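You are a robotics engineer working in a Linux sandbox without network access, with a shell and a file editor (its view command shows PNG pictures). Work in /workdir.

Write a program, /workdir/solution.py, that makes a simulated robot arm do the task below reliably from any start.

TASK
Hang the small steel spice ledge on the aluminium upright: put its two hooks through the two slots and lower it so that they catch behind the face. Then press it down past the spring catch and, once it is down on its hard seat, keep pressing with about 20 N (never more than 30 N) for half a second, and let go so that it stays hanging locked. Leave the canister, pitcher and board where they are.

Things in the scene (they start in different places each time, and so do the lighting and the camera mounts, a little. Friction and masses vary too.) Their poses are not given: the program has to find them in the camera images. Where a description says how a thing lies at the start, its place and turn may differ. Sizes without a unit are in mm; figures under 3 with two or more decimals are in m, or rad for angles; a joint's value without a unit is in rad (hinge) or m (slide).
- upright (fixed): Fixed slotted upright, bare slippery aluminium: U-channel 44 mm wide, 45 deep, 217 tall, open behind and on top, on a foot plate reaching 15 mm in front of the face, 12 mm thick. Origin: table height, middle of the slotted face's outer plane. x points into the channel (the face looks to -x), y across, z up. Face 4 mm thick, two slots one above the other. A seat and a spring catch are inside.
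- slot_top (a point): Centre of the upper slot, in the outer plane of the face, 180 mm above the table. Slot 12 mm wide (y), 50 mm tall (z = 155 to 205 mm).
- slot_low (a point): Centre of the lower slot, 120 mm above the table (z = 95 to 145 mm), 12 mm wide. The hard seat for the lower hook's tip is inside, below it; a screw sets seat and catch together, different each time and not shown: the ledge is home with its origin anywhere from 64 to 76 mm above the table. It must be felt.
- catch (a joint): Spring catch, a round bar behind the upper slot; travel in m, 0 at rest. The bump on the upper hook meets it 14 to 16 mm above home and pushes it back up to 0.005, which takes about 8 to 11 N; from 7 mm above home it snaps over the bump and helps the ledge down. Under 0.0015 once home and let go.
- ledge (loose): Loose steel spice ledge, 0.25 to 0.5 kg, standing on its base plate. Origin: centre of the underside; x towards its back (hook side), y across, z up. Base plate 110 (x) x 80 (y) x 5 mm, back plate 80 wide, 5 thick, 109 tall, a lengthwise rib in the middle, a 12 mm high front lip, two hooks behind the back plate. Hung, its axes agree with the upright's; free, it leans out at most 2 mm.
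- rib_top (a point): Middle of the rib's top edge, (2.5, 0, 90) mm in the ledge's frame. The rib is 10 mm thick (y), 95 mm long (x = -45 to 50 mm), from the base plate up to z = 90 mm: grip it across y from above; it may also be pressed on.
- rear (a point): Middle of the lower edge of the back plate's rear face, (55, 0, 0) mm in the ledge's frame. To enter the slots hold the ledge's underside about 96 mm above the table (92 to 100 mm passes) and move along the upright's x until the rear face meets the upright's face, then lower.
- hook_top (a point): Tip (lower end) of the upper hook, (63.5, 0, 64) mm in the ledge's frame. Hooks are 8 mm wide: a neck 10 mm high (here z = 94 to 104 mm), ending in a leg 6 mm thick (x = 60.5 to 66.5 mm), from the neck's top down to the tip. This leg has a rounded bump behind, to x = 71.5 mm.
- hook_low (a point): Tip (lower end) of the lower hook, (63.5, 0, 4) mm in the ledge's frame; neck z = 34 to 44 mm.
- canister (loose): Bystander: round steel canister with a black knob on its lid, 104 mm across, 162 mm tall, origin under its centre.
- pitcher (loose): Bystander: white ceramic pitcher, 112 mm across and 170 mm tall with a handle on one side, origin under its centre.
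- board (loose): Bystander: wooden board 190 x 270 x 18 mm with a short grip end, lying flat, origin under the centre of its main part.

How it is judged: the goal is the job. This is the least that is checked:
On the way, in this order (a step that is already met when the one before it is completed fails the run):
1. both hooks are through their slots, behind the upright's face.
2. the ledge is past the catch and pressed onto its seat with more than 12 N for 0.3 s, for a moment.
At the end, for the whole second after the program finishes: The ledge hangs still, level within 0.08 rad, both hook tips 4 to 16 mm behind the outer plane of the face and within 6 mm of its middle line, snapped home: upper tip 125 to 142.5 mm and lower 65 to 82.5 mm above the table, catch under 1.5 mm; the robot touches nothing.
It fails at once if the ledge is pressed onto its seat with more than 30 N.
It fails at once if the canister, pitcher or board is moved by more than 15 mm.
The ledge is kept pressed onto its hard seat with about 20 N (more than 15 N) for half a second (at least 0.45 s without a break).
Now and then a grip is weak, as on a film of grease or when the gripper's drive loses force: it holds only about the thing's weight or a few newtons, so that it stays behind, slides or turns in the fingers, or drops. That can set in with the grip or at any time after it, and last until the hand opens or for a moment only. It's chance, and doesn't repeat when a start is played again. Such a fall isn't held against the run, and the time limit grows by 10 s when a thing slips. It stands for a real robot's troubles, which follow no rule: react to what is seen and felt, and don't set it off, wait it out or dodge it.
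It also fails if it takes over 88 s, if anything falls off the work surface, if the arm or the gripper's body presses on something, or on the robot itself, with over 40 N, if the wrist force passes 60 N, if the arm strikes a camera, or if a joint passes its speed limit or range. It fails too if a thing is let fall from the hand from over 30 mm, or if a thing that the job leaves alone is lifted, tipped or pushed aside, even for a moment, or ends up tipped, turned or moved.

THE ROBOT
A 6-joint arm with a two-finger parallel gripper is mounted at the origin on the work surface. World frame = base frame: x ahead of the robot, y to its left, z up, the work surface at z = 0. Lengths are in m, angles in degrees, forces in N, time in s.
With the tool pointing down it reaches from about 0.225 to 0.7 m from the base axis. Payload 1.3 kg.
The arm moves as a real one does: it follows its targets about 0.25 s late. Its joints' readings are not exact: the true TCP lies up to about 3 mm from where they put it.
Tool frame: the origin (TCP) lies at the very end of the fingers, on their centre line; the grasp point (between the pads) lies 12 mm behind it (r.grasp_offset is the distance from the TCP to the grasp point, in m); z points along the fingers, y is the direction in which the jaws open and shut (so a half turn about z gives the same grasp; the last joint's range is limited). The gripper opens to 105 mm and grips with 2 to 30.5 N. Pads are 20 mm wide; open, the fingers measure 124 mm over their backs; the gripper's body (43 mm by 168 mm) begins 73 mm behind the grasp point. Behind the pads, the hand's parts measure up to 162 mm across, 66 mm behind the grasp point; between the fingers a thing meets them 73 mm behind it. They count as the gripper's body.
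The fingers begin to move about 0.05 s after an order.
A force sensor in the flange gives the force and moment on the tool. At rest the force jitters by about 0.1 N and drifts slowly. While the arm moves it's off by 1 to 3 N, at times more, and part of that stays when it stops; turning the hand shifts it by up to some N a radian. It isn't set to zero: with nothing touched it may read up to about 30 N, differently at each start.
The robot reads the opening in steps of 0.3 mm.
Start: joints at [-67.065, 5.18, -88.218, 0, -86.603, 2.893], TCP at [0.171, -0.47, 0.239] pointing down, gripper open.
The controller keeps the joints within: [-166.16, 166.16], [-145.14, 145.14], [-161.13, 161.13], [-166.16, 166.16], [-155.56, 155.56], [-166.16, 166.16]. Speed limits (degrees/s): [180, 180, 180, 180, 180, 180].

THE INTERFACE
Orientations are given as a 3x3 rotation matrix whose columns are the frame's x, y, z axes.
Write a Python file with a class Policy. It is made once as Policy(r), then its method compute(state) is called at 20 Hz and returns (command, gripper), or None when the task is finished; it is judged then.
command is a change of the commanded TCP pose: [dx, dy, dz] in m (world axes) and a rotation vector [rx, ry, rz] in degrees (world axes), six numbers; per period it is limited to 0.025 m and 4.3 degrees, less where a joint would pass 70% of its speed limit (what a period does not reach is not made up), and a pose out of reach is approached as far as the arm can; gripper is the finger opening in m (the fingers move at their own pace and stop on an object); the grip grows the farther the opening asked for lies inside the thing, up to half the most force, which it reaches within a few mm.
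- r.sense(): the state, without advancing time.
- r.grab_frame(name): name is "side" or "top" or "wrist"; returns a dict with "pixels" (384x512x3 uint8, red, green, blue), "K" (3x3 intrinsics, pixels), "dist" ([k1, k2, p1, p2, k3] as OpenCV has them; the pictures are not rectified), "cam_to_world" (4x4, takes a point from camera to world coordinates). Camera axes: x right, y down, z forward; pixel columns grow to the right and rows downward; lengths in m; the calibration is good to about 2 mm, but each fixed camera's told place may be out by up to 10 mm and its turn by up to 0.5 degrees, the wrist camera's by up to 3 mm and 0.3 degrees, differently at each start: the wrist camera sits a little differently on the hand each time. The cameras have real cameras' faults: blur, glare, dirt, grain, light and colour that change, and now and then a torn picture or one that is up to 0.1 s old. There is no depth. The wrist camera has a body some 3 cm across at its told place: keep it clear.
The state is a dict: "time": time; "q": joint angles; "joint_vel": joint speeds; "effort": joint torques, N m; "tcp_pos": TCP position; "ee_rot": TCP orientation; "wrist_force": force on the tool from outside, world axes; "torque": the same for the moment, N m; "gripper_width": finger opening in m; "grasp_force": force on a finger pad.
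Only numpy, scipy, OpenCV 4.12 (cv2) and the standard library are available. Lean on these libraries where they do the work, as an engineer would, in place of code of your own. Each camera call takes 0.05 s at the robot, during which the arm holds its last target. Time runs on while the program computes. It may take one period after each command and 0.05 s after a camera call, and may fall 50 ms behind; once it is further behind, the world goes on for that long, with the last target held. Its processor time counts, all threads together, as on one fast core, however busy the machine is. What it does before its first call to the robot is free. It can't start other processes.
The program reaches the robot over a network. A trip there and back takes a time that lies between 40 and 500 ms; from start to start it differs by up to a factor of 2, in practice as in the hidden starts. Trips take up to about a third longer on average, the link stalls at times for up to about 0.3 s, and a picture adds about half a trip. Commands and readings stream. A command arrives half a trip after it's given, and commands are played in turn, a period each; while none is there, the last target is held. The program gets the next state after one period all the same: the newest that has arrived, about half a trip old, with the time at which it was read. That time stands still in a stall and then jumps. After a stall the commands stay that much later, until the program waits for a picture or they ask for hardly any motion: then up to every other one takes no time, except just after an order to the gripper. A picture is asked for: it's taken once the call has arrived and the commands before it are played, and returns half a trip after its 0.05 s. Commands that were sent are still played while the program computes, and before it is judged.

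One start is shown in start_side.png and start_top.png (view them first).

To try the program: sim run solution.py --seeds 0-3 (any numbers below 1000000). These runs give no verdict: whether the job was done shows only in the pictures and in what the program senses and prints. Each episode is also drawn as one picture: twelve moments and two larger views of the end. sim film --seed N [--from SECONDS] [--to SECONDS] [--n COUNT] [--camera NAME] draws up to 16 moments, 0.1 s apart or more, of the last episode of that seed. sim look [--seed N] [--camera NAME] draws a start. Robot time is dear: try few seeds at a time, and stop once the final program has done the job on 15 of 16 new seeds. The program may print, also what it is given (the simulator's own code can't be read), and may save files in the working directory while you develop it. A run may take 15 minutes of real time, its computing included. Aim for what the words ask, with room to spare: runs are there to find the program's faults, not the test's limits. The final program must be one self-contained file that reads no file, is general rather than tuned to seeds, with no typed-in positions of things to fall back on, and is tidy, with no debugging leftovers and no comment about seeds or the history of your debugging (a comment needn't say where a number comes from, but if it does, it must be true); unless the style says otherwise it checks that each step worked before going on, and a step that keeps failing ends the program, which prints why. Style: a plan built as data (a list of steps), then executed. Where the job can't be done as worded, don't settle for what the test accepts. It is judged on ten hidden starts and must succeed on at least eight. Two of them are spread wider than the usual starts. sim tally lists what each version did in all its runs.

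View /workdir/start_side.png

View /workdir/start_top.png

```bash
cd /workdir; ls -la; sim --help; sim run --help; sim look --help; sim film --help; nproc; python3 -V
```

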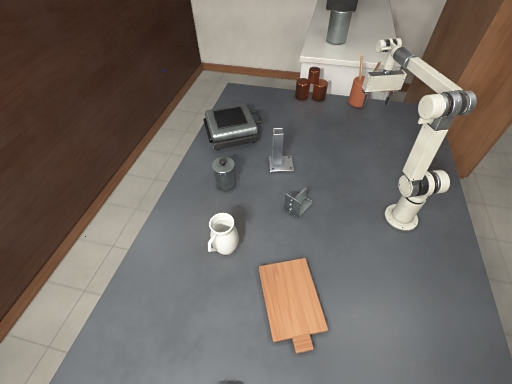

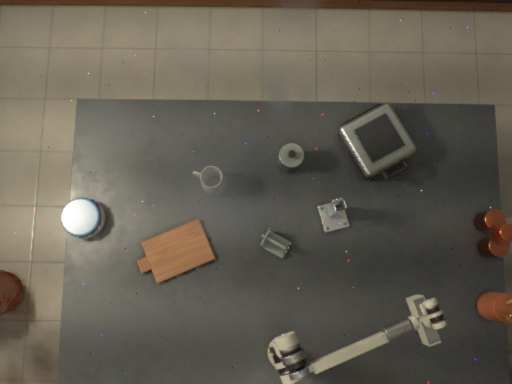

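```text
total 448
drwxr-xr-x  3 agent agent   4096 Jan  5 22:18 .
drwxr-xr-x 23 root  root    4096 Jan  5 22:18 ..
drwxr-xr-x  2 agent agent   4096 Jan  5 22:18 pics
-rw-r--r--  1 agent agent 210645 Jan  1  1970 start_side.png
-rw-r--r--  1 agent agent 233166 Jan  1  1970 start_top.png
usage: sim [-h] {run,look,film,tally} ...

positional arguments:
  {run,look,film,tally}

options:
  -h, --help            show this help message and exit
usage: sim run [-h] [--seeds SEEDS] [--film] program

positional arguments:
  program

options:
  -h, --help     show this help message and exit
  --seeds SEEDS
  --film
usage: sim look [-h] [--seed SEED] [--camera CAMERA]

options:
  -h, --help       show this help message and exit
  --seed SEED
  --camera CAMERA
usage: sim film [-h] [--seed SEED] [--from START] [--to STOP] [--n N]
                [--camera CAMERA]

options:
  -h, --help       show this help message and exit
  --seed SEED
  --from START
  --to STOP
  --n N
  --camera CAMERA
4
Python 3.13.15
```

```bash
cd /workdir; for s in 0 1 2 3 4 5; do sim look --seed $s --camera top; done; sim look --seed 0 --camera wrist; sim look --seed 1; ls pics; sim tally; python3 -c "import cv2,scipy,numpy;print(cv2.__version__,scipy.__version__,numpy.__version__)"; python3 -c "import matplotlib"
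```

```text
picture: /workdir/pics/look_1.png
picture: /workdir/pics/look_2.png
picture: /workdir/pics/look_3.png
picture: /workdir/pics/look_4.png
picture: /workdir/pics/look_5.png
picture: /workdir/pics/look_6.png
picture: /workdir/pics/look_7.png
picture: /workdir/pics/look_8.png
look_1.png
look_2.png
look_3.png
look_4.png
look_5.png
look_6.png
look_7.png
look_8.png
no runs yet
4.12.0 1.16.1 2.3.5
Traceback (most recent call last):
  File "<string>", line 1, in <module>
    import matplotlib
ModuleNotFoundError: No module named 'matplotlib'
```

```bash
cd /workdir; python3 -c "
import cv2,numpy as np
I=[cv2.imread(f'pics/look_{i}.png') for i in range(1,9)]
print([i.shape for i in I])
I=[cv2.resize(i,(512,384)) for i in I]+[np.zeros((384,512,3),np.uint8)]
cv2.imwrite('m.png',np.vstack([np.hstack(I[k:k+3]) for k in (0,3,6)]))"
```

View /workdir/m.png

```text
[(384, 512, 3), (384, 512, 3), (384, 512, 3), (384, 512, 3), (384, 512, 3), (384, 512, 3), (384, 512, 3), (384, 512, 3)]
```

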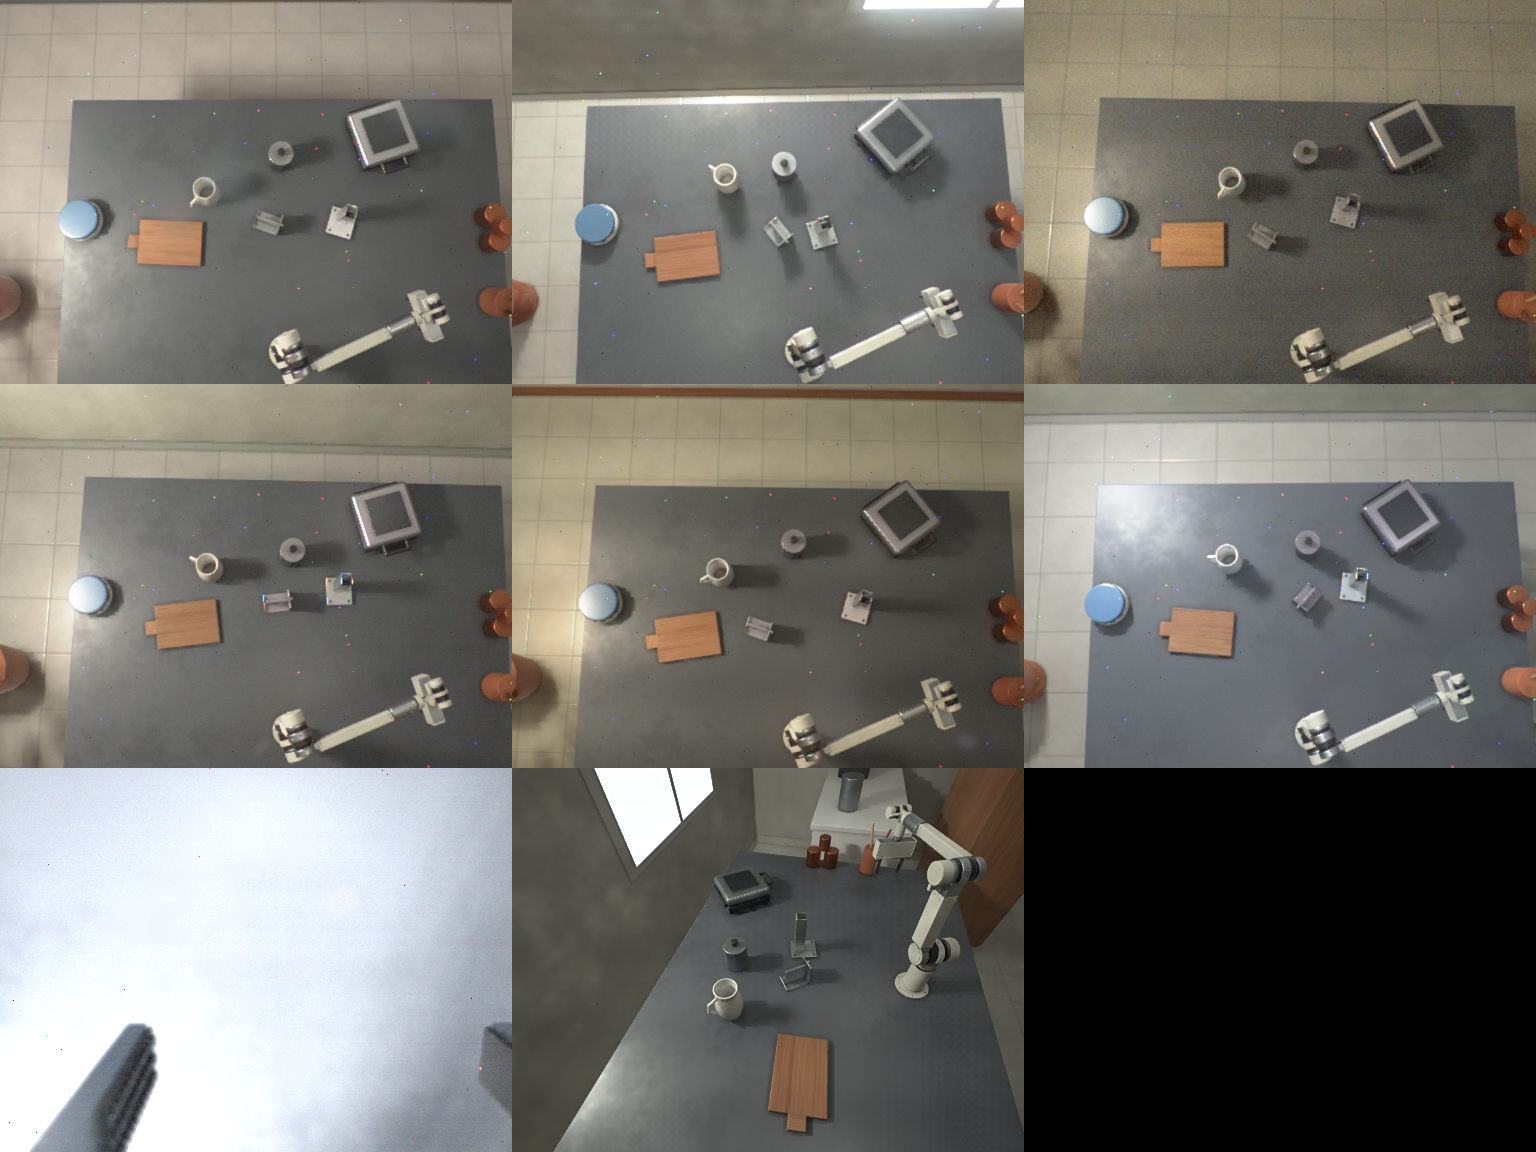

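```bash
cd /workdir; mkdir -p dev data; cat > dev/p0.py <<'E'
import numpy as np, pickle, time, os
np.set_printoptions(precision=4,suppress=True,linewidth=150)
class Policy:
    def __init__(s,r): s.r=r
    def compute(s,st):
        print(st, s.r.grasp_offset, os.getcwd())
        out={'st':st}
        for n in ('top','side','wrist'):
            f=s.r.grab_frame(n); out[n]=f
            print(n,{k:v for k,v in f.items() if k!='pixels'}, s.r.sense()['time'])
        T=np.eye(4);T[:3,:3]=st['ee_rot'];T[:3,3]=st['tcp_pos']
        print(np.linalg.inv(T)@f['cam_to_world'])
        pickle.dump(out,open('data/p0.pkl','wb'))
        return None
E
time sim run dev/p0.py --seeds 0; ls data pics
python3 -c "
import cv2,numpy as np
I=[cv2.resize(cv2.imread(f'pics/look_{i}.png')[170:270,220:380],None,fx=5,fy=5,interpolation=cv2.INTER_CUBIC) for i in range(1,7)]
cv2.imwrite('m.png',np.vstack([np.hstack(I[k:k+2]) for k in (0,2,4)]))"
```

View /workdir/m.png

```text
seed 0: ran (1.91 s)
  peaks (forces smoothed over 0.04 s; joint_speed as a share of its limit): {'wrist_N': 0.02, 'joint_speed': 0.0}
  printed:
    {'time': 0.0, 'q': array([-67.0657,   5.21  , -88.2231,   0.007 , -86.6026,   2.8908]), 'joint_vel': array([ 0.076 , -0.0436, -0.1262, -0.0801, -0.1251, -0.0103]), 'effort': array([  0.0036, -11.73  ,  10.1737,  -0.3349,  -0.0033,   0.0017]), 'tcp_pos': array([ 0.1714, -0.4697,  0.2382]), 'ee_rot': array([[ 0.3427, -0.9394, -0.0001],
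           [-0.9394, -0.3427,  0.0006],
           [-0.0006, -0.0001, -1.    ]]), 'wrist_force': array([ 3.0266,  5.2698, -8.792 ]), 'torque': array([ 0.1736, -0.0194,  0.0495]), 'grasp_force': 0.0, 'gripper_width': 0.10507200000000001} 0.0115 /workdir
    top {'K': array([[487.04  ,   0.    , 261.4733],
           [  0.    , 487.04  , 204.7267],
           [  0.    ,   0.    ,   1.    ]]), 'dist': array([-0.0193,  0.    ,  0.    ,  0.    ,  0.    ]), 'cam_to_world': array([[-0.0102, -0.9888,  0.1492,  0.3052],
           [-0.9999,  0.0101, -0.0014,  0.1013],
           [-0.0001, -0.1492, -0.9888,  2.0967],
           [ 0.    ,  0.    ,  0.    ,  1.    ]])} 0.1417
    side {'K': array([[279.4773,   0.    , 258.604 ],
           [  0.    , 279.4773, 194.6893],
           [  0.    ,   0.    ,   1.    ]]), 'dist': array([0., 0., 0., 0., 0.]), 'cam_to_world': array([[-0.962 , -0.2193,  0.163 ,  0.4155],
           [-0.2728,  0.7363, -0.6192,  0.8075],
           [ 0.0158, -0.6401, -0.7681,  0.994 ],
           [ 0.    ,  0.    ,  0.    ,  1.    ]])} 0.3667
    wrist {'K': array([[481.12,   0.  , 261.82],
           [  0.  , 481.12, 194.22],
           [  0.  ,   0.  ,   1.  ]]), 'dist': array([0.0317, 0.    , 0.    , 0.    , 0.    ]), 'cam_to_world': array([[-0.9397, -0.3308, -0.0863,  0.2102],
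           [-0.3419,  0.909 ,  0.2386, -0.5267],
           [-0.0005,  0.2537, -0.9673,  0.3836],
           [ 0.    ,  0.    ,  0.    ,  1.    ]])} 0.5583
    [[-0.0009 -0.9674 -0.2531  0.0667]
     [ 1.     -0.0008 -0.0006 -0.017 ]
     [ 0.0004 -0.2531  0.9674 -0.1455]
     [ 0.      0.      0.      1.    ]]
1 run
data:
p0.pkl

pics:
look_1.png
look_2.png
look_3.png
look_4.png
look_5.png
look_6.png
look_7.png
look_8.png

real	0m1.431s
user	0m0.026s
sys	0m0.000s
```

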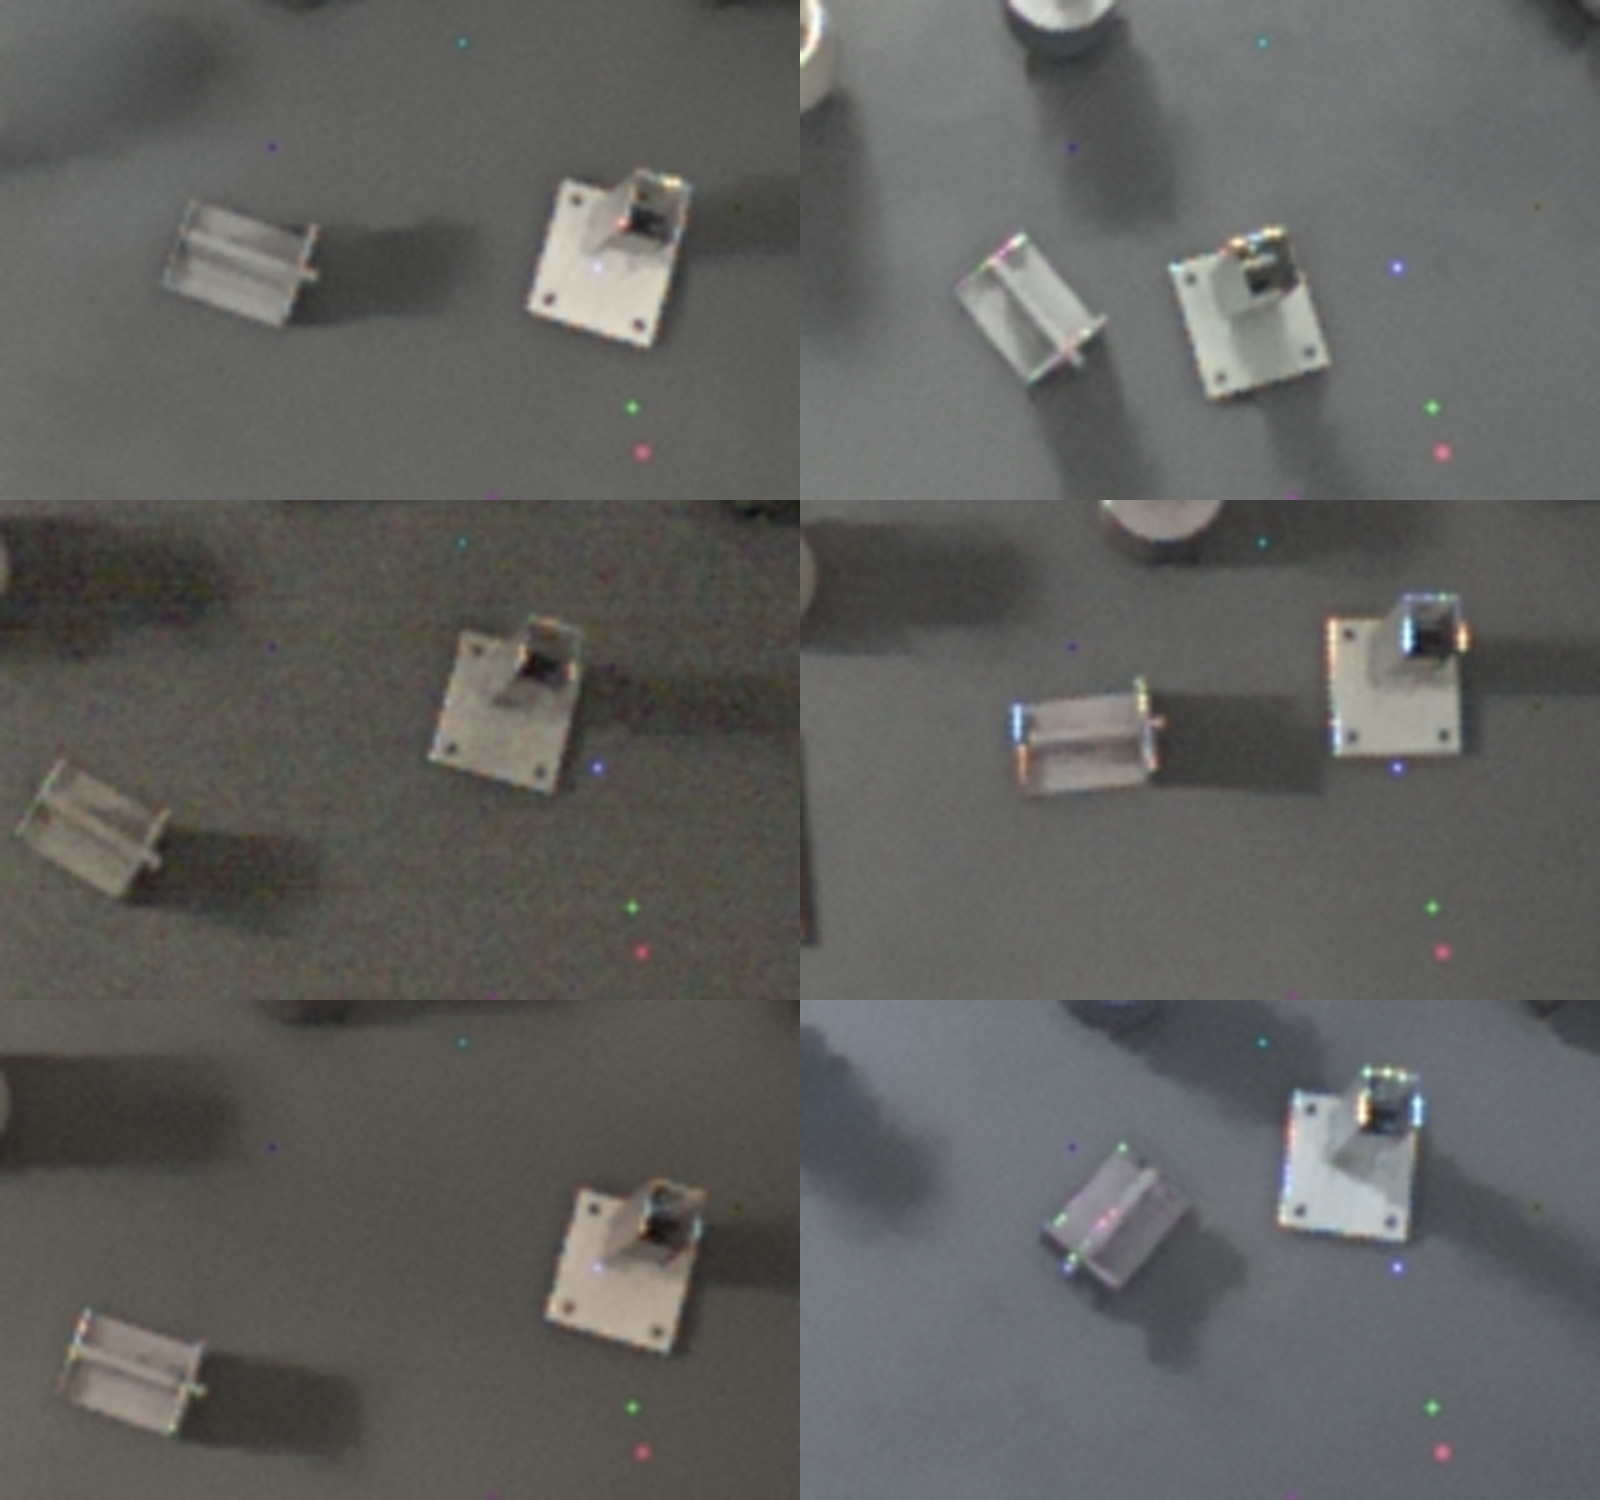

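```bash
cd /workdir; cat > dev/p1.py <<'E'
import numpy as np, pickle, time, os
from scipy.spatial.transform import Rotation as Ro
np.set_printoptions(precision=4,suppress=True,linewidth=150)
def down(yaw,tilt=0):
    return Ro.from_euler('z',yaw,degrees=True).as_matrix()@np.diag([1.,-1,-1])@Ro.from_euler('y',-tilt,degrees=True).as_matrix()
class Policy:
    def __init__(s,r): s.r=r; s.g=s.run(); s.out=[]; s.log=[]
    def compute(s,st):
        s.st=st
        c=next(s.g,None)
        s.log.append((st,s.p.copy(),s.R.copy()))
        if c is None: pickle.dump((s.out,s.log),open('data/p1_%d.pkl'%int(abs(s.out[0][1]['cam_to_world'][0,3])*1e5),'wb'))
        return c
    def snap(s,n): s.out.append((n,s.r.grab_frame(n),s.r.sense()))
    def move(s,p,R,v=0.25,w=60):
        p=np.array(p);d=p-s.p;rv=Ro.from_matrix(R@s.R.T).as_rotvec(degrees=True)
        n=int(max(np.linalg.norm(d)/v,np.linalg.norm(rv)/w,0.3)*1.5*20)
        u=np.linspace(0,1,n+1);u=np.diff(u*u*(3-2*u))
        for k in u:
            s.p=s.p+d*k; s.R=Ro.from_rotvec(rv*k,degrees=True).as_matrix()@s.R
            yield np.r_[d*k,rv*k],0.105
        for k in range(16): yield np.zeros(6),0.105
        print(s.st['time'],s.st['tcp_pos']-p,s.st['q'],s.st['wrist_force'])
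    def run(s):
        s.p=s.st['tcp_pos'].copy();s.R=s.st['ee_rot'].copy()
        s.snap('top');s.snap('side')
        f=s.out[0][1]
        def bp(u,v,z):
            d=f['cam_to_world'][:3,:3]@np.linalg.inv(f['K'])@[u,v,1];o=f['cam_to_world'][:3,3]
            return o+d*(z-o[2])/d[2]
        U=bp(344,212,0.012);L=bp(268,223,0.01);print(U,L)
        yield from s.move([U[0]+.06,U[1]-.015,0.30],down(-14)); s.snap('wrist');s.snap('side')
        yield from s.move([U[0]+.09,U[1]-.022,0.24],down(-14,20)); s.snap('wrist');s.snap('side')
        yield from s.move([U[0]+.08,U[1]-.02,0.17],down(-14)); s.snap('wrist');s.snap('side')
        yield from s.move([U[0]+.08,U[1]-.02,0.28],down(-14))
        yield from s.move([L[0]+.04,L[1],0.26],down(0)); s.snap('wrist')
        yield from s.move([L[0]+.003,L[1]+.01,0.15],down(75)); s.snap('wrist');s.snap('side')
E
time sim run dev/p1.py --seeds 0; ls data pics
python3 -c "
import cv2,numpy as np,pickle,glob
o,l=pickle.load(open(glob.glob('data/p1*')[0],'rb'))
I=[f['pixels'][...,::-1] for n,f,s in o[2:]]
cv2.imwrite('m.png',np.vstack([np.hstack(I[k:k+3]) for k in (0,3,6)]))"
```

View /workdir/m.png

```text
seed 0: ran (17.01 s)
  peaks (forces smoothed over 0.04 s; joint_speed as a share of its limit): {'wrist_N': 0.94, 'joint_speed': 0.61}
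  printed:
    [ 0.5844 -0.2578  0.012 ] [0.5402 0.071  0.01  ]
    4.225 [-0.0001 -0.      0.0006] [ -20.8827   50.5862  -20.4529    0.0051 -108.9077   -6.861 ] [-6.1347  2.8628 -8.6719]
    5.9167 [-0.0558  0.0216 -0.0191] [ -19.7019   70.2846   -0.2127   -2.3174 -126.4678   -6.8386] [-5.3769  2.4125 -6.2388]
    7.5833 [-0.0487  0.0198 -0.0005] [-20.3498  39.4157 -53.5086  -0.5049 -89.4223  -6.3724] [-5.0806  2.8771 -8.8418]
    9.45 [-0.0494  0.0197 -0.0004] [ -20.3981   41.215   -37.4116   -0.4715 -103.6628   -6.5345] [-6.305   2.4631 -8.826 ]
    12.3917 [-0.0492  0.0194 -0.0002] [ 12.2002  13.918  -75.8797   0.274  -92.5131  12.1912] [-7.6348  0.6901 -8.707 ]
    15.275 [-0.0493  0.0196 -0.0001] [ 15.5673   8.9753 -95.2152  -2.1535 -76.8046 -58.9368] [ -6.0798 -11.5618  -8.1882]
seed 0 drawn, picture: /workdir/pics/film_2_0.png
1 run
data:
p0.pkl
p1_30523.pkl

pics:
film_2_0.png
look_1.png
look_2.png
look_3.png
look_4.png
look_5.png
look_6.png
look_7.png
look_8.png

real	0m8.250s
user	0m0.021s
sys	0m0.008s
```

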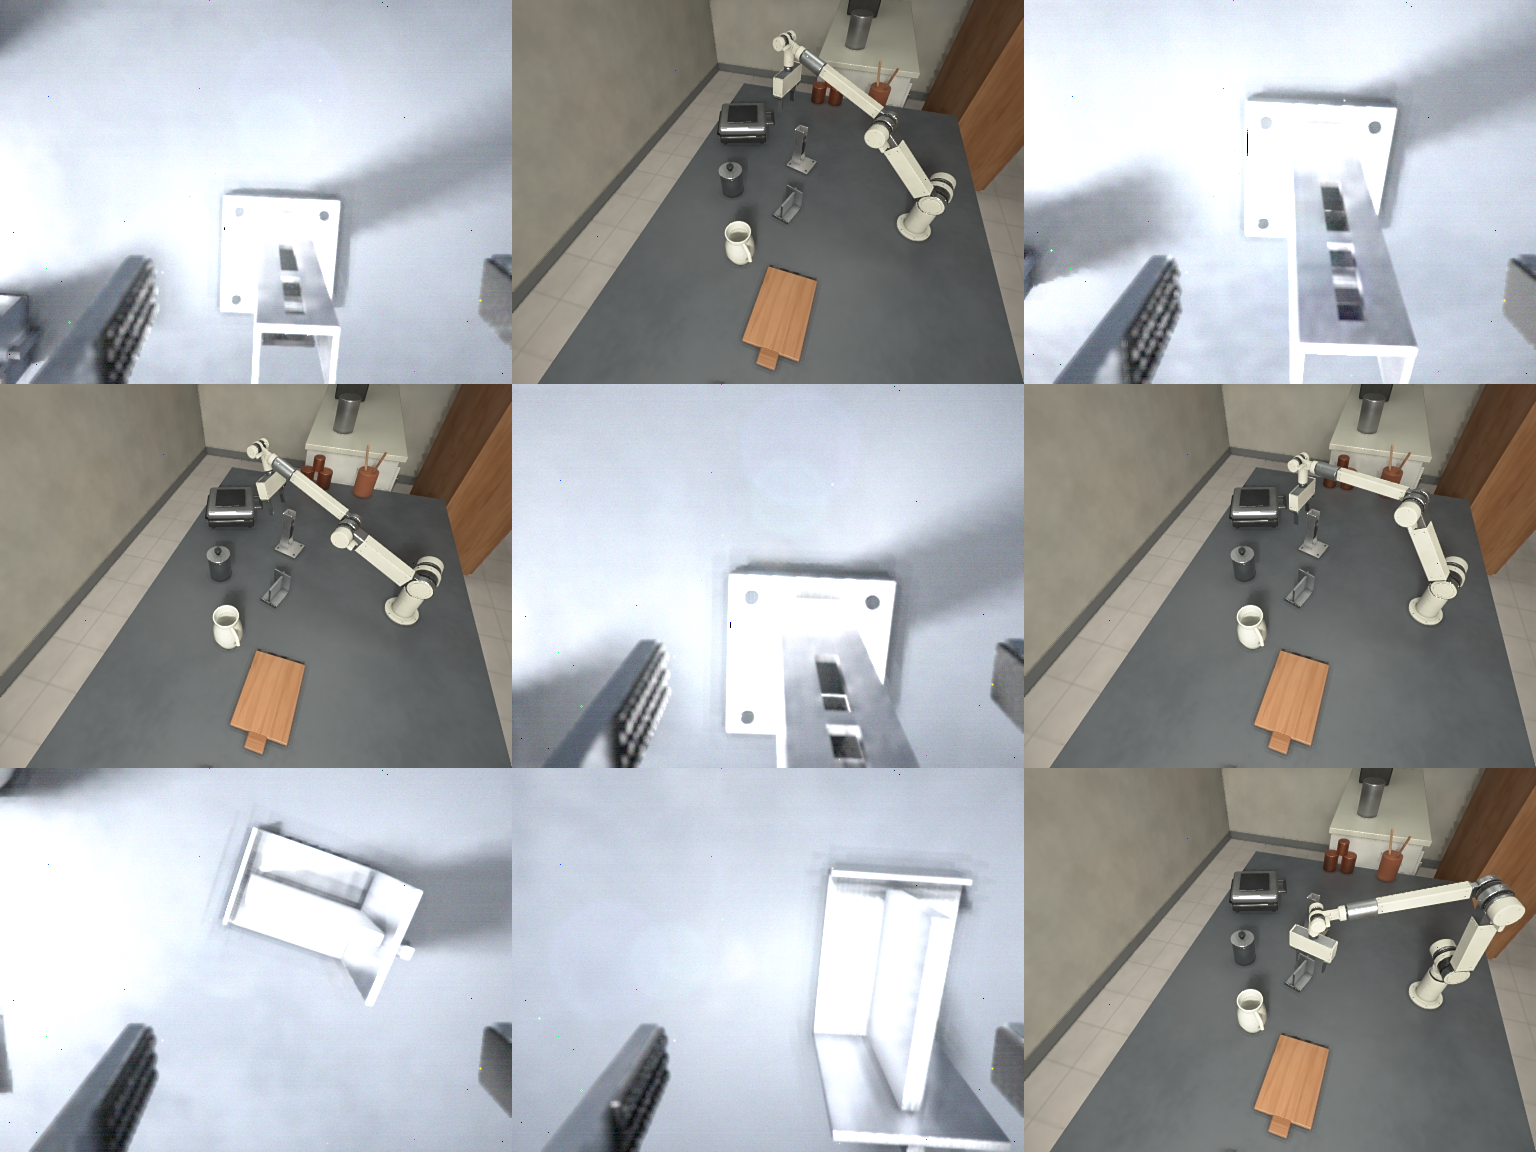

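```bash
cd /workdir; for s in 1 2 3 4 5 6; do sim look --seed $s --camera wrist; done >/dev/null; for s in $(seq 6 29); do sim look --seed $s --camera top; done | tail -1; python3 -c "
import cv2,numpy as np,pickle,glob
o,l=pickle.load(open(glob.glob('data/p1*')[0],'rb'))
I=[cv2.resize(f['pixels'][...,::-1],None,fx=1.5,fy=1.5,interpolation=cv2.INTER_CUBIC) for n,f,s in o if n=='wrist'][1:]
I=[(255*(i/255.)**3).astype(np.uint8) for i in I]
W=np.hstack([cv2.resize(cv2.imread(f'pics/look_{i}.png'),(256,192)) for i in range(9,15)])
cv2.imwrite('m.png',np.vstack([np.hstack(I[k:k+2]) for k in (0,2)]+[W]))
I=[cv2.resize(cv2.imread(f'pics/look_{i}.png')[90:290,170:420],None,fx=1.5,fy=1.5) for i in range(15,39)]
cv2.imwrite('m2.png',np.vstack([np.hstack(I[k:k+4]) for k in range(0,24,4)]))
q=np.radians([s['q'] for s,_,_ in l]);P=np.array([s['tcp_pos'] for s,_,_ in l]);Z=np.array([s['ee_rot'][:,2] for s,_,_ in l])
from scipy.optimize import least_squares
def f(x):
    r=x[1]*np.sin(q[:,1])+x[2]*np.sin(q[:,1]-q[:,2])+x[4];z=x[0]+x[1]*np.cos(q[:,1])+x[2]*np.cos(q[:,1]-q[:,2])
    return (np.c_[r*np.cos(q[:,0])-x[5]*np.sin(q[:,0]),r*np.sin(q[:,0])+x[5]*np.cos(q[:,0]),z]+x[3]*Z-P).ravel()
s=least_squares(f,[.2,.3,.4,.25,0,0]);print(s.x,np.abs(s.fun).max())
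for s,p,R in l[60:85]: print(s['time'],np.round((s['tcp_pos']-p)*1000,2),s['wrist_force'].round(2))
"
```

View /workdir/m.png

View /workdir/m2.png

```text
picture: /workdir/pics/look_38.png
[ 0.22497802  0.3279244   0.46957303  0.28493184  0.00130055 -0.02522061] 0.0008792201093477114
3.375 [-23.58  -9.37   3.39] [-6.42  2.12 -9.57]
3.425 [-18.64  -7.24   3.96] [-6.57  2.57 -8.69]
3.45 [-16.41  -6.29   4.21] [-6.59  2.89 -7.89]
3.5083 [-11.78  -4.26   4.67] [-5.42  3.39 -9.96]
3.5667 [-8.03 -2.63  4.99] [-6.2   1.58 -9.21]
3.6167 [-5.52 -1.5   5.14] [ -6.47   2.01 -10.36]
3.675 [-3.43 -0.54  5.19] [-6.79  2.64 -9.21]
3.725 [-2.26 -0.03  4.94] [-6.84  2.49 -9.28]
3.7667 [-1.62  0.16  4.47] [-6.22  2.38 -9.01]
3.825 [-1.06  0.24  3.53] [-5.87  2.2  -8.91]
3.875 [-0.77  0.2   2.73] [-6.1   2.49 -8.84]
3.9167 [-0.62  0.16  2.15] [-6.21  2.71 -9.41]
3.975 [-0.45  0.11  1.57] [-6.5   2.56 -8.83]
4.025 [-0.34  0.05  1.22] [-6.64  3.23 -8.68]
4.0667 [-0.29  0.04  1.01] [-6.54  3.13 -8.21]
4.1167 [-0.21  0.02  0.83] [-6.26  2.69 -8.74]
4.175 [-0.17 -0.02  0.68] [-6.42  3.03 -8.67]
4.225 [-0.99  0.16  2.28] [-6.13  2.86 -8.67]
4.65 [-3.16  0.67  6.58] [-6.15  3.07 -8.94]
4.7167 [-6.52  1.45 13.27] [-6.29  2.99 -8.92]
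4.7583 [-10.6    2.43  21.42] [-6.29  2.9  -9.1 ]
4.8167 [-15.1    3.47  30.34] [-6.26  2.86 -9.08]
4.8417 [-19.62   4.55  39.26] [-6.3   2.93 -8.8 ]
4.9083 [-23.62   5.6   47.65] [-6.1   2.69 -8.89]
4.9667 [-25.9    6.09  53.75] [-6.31  2.57 -7.73]
```

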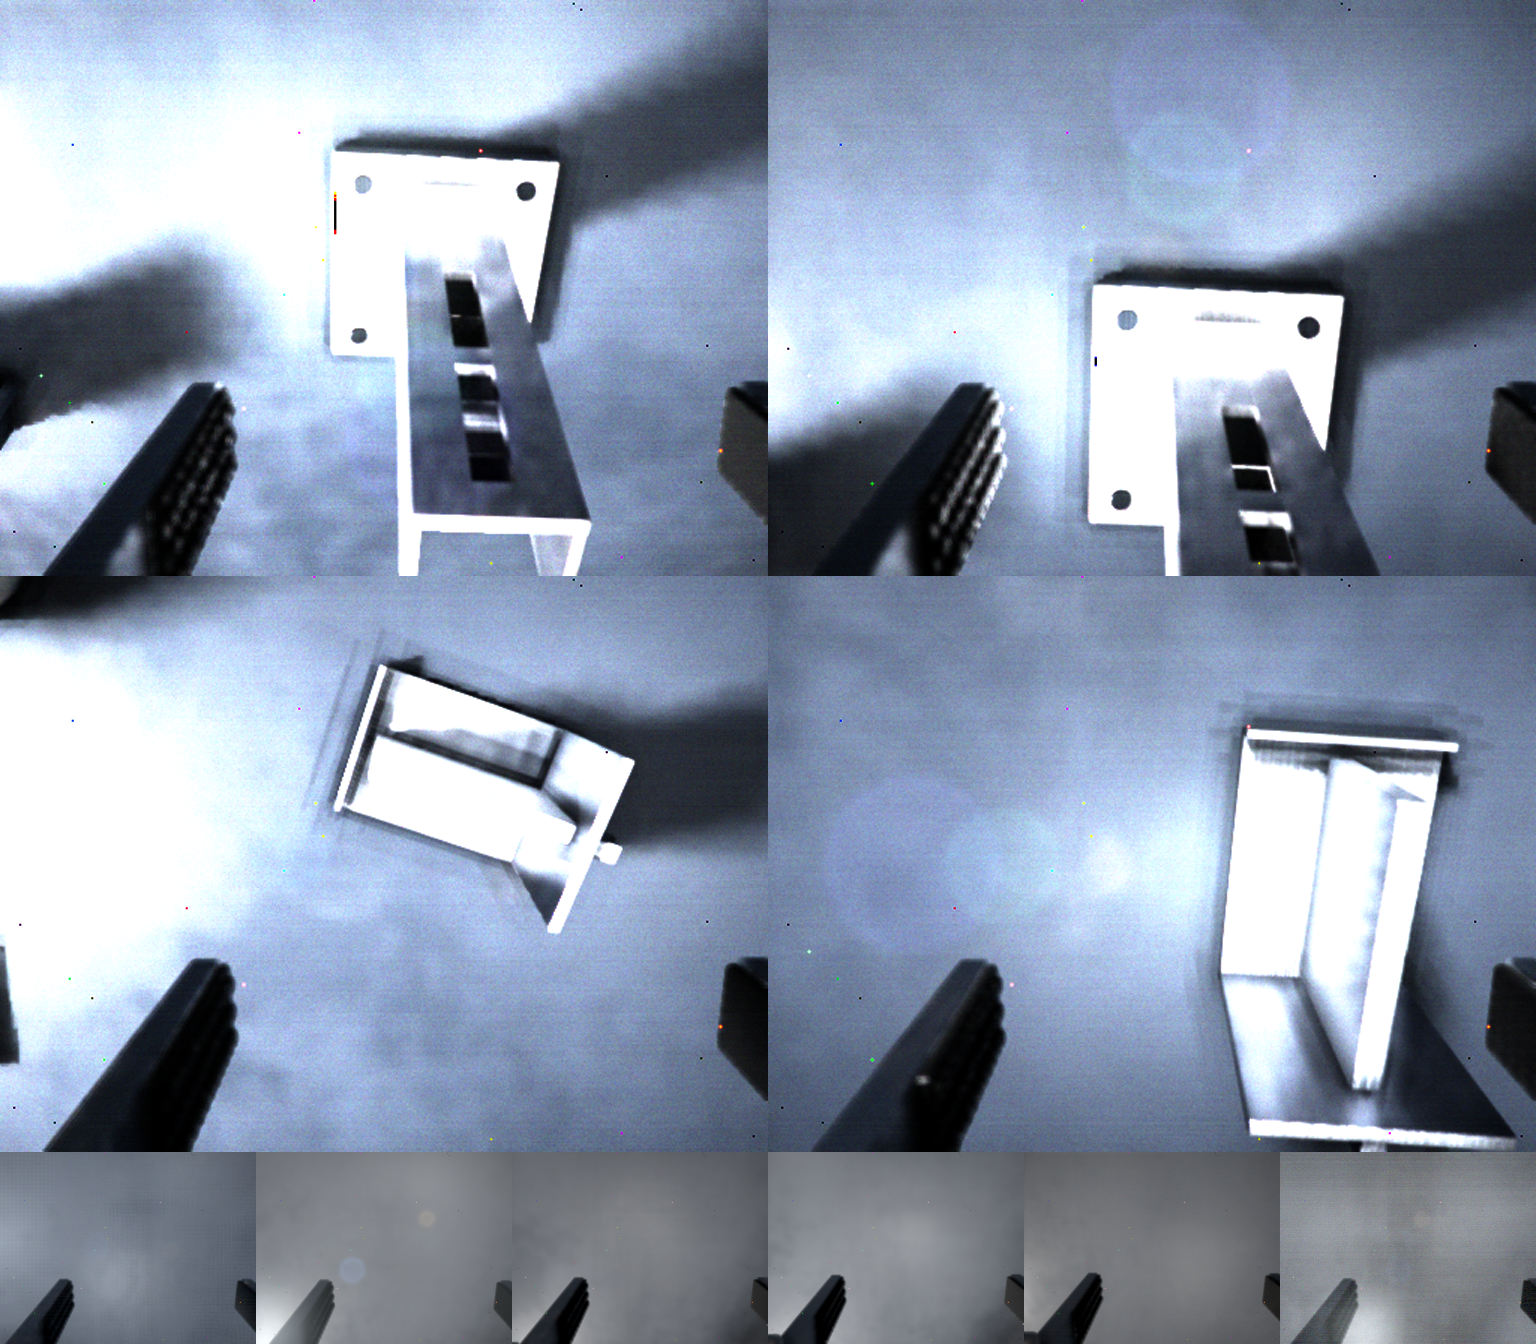

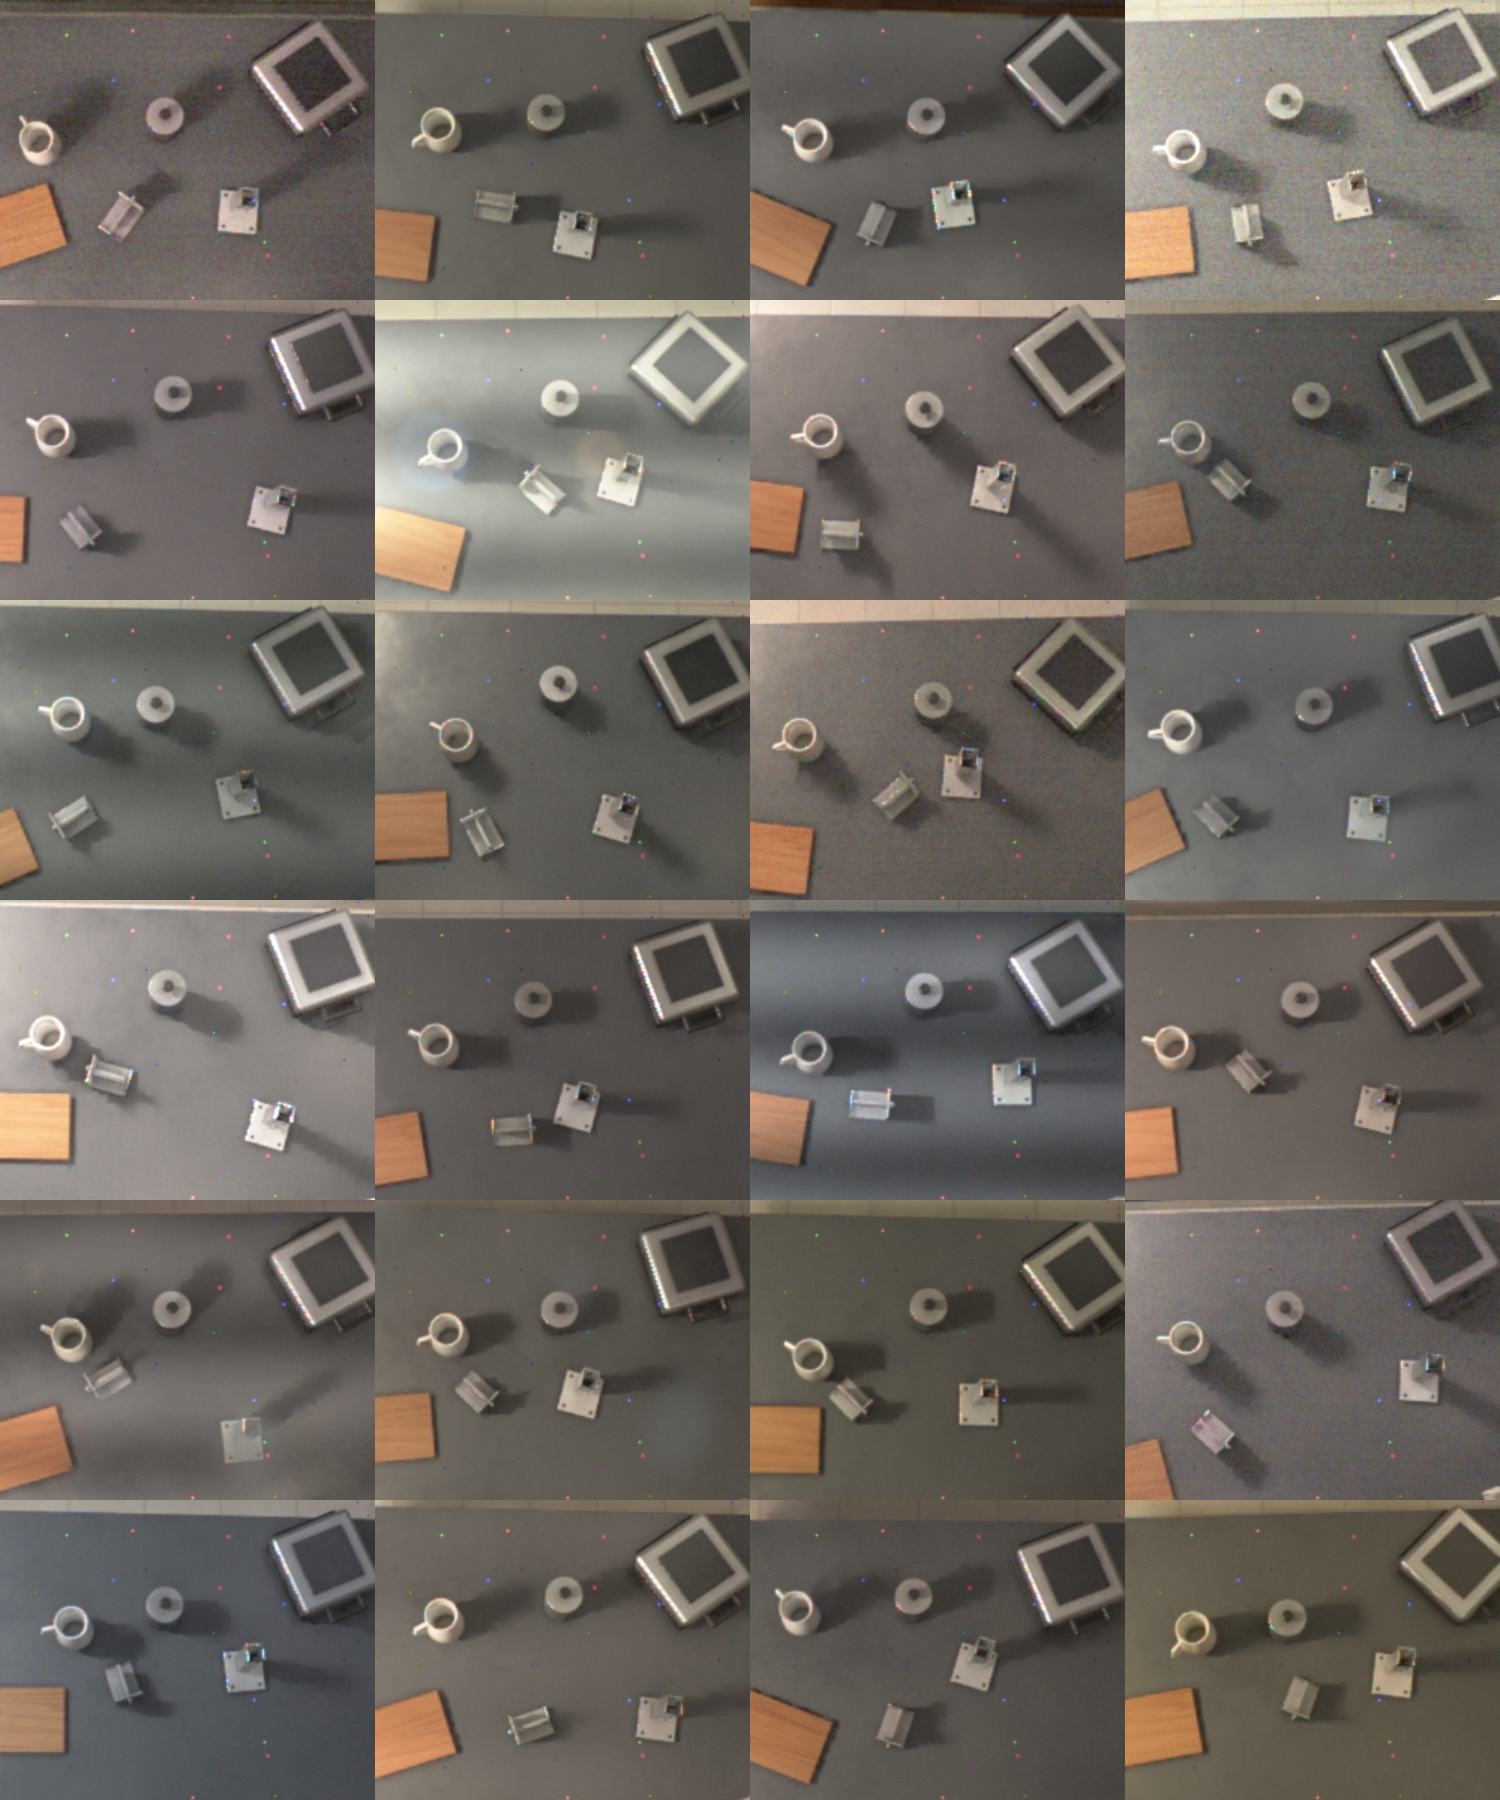

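```bash
cd /workdir; cat > dev/m.py <<'E'
import cv2,numpy as np,pickle,glob
np.set_printoptions(precision=4,suppress=True)
o,l=pickle.load(open(glob.glob('data/p1*')[0],'rb'))
W=[f for n,f,s in o if n=='wrist']
def bp(f,u,v,z):
    p=cv2.undistortPoints(np.array([[[u,v]]],float),f['K'],f['dist']).ravel()
    d=f['cam_to_world'][:3,:3]@[*p,1];c=f['cam_to_world'][:3,3]
    return c+d*(z-c[2])/d[2]
f=W[2]
P=[bp(f,(u-768)/1.5,v/1.5,.012) for u,v in [(1093,284),(1343,296),(1089,522),(1127,320),(1308,327),(1121,499),(1228,318)]]
e=(P[1]-P[0]);print(np.linalg.norm(e));e/=np.linalg.norm(e);x=np.cross(e,[0,0,1]);m=(P[0]+P[1])/2
print(m,x)
for p in P:print((p-m)@x,(p-m)@e)
I=[cv2.resize((255*(W[k]['pixels'][a:a+300,b:b+260,::-1]/255.)**2.5).astype(np.uint8),None,fx=3,fy=3,interpolation=cv2.INTER_CUBIC) for k,a,b in((1,84,180),(4,84,250))]
cv2.imwrite('m.png',np.hstack(I))
E
python3 dev/m.py
```

View /workdir/m.png

```text
0.10886693585352106
[ 0.5953 -0.2619  0.012 ] [-0.9564  0.2919  0.    ]
-5.415110574203936e-18 -0.05443346792676052
-2.6871889795415394e-18 0.05443346792676055
0.11922023012488726 -0.05341179761800624
0.015773321220692343 -0.039100843372261024
0.015039110117943079 0.04082751166067475
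0.10591498238880255 -0.03852821055653329
0.01262286424836797 0.00524662627234349
```

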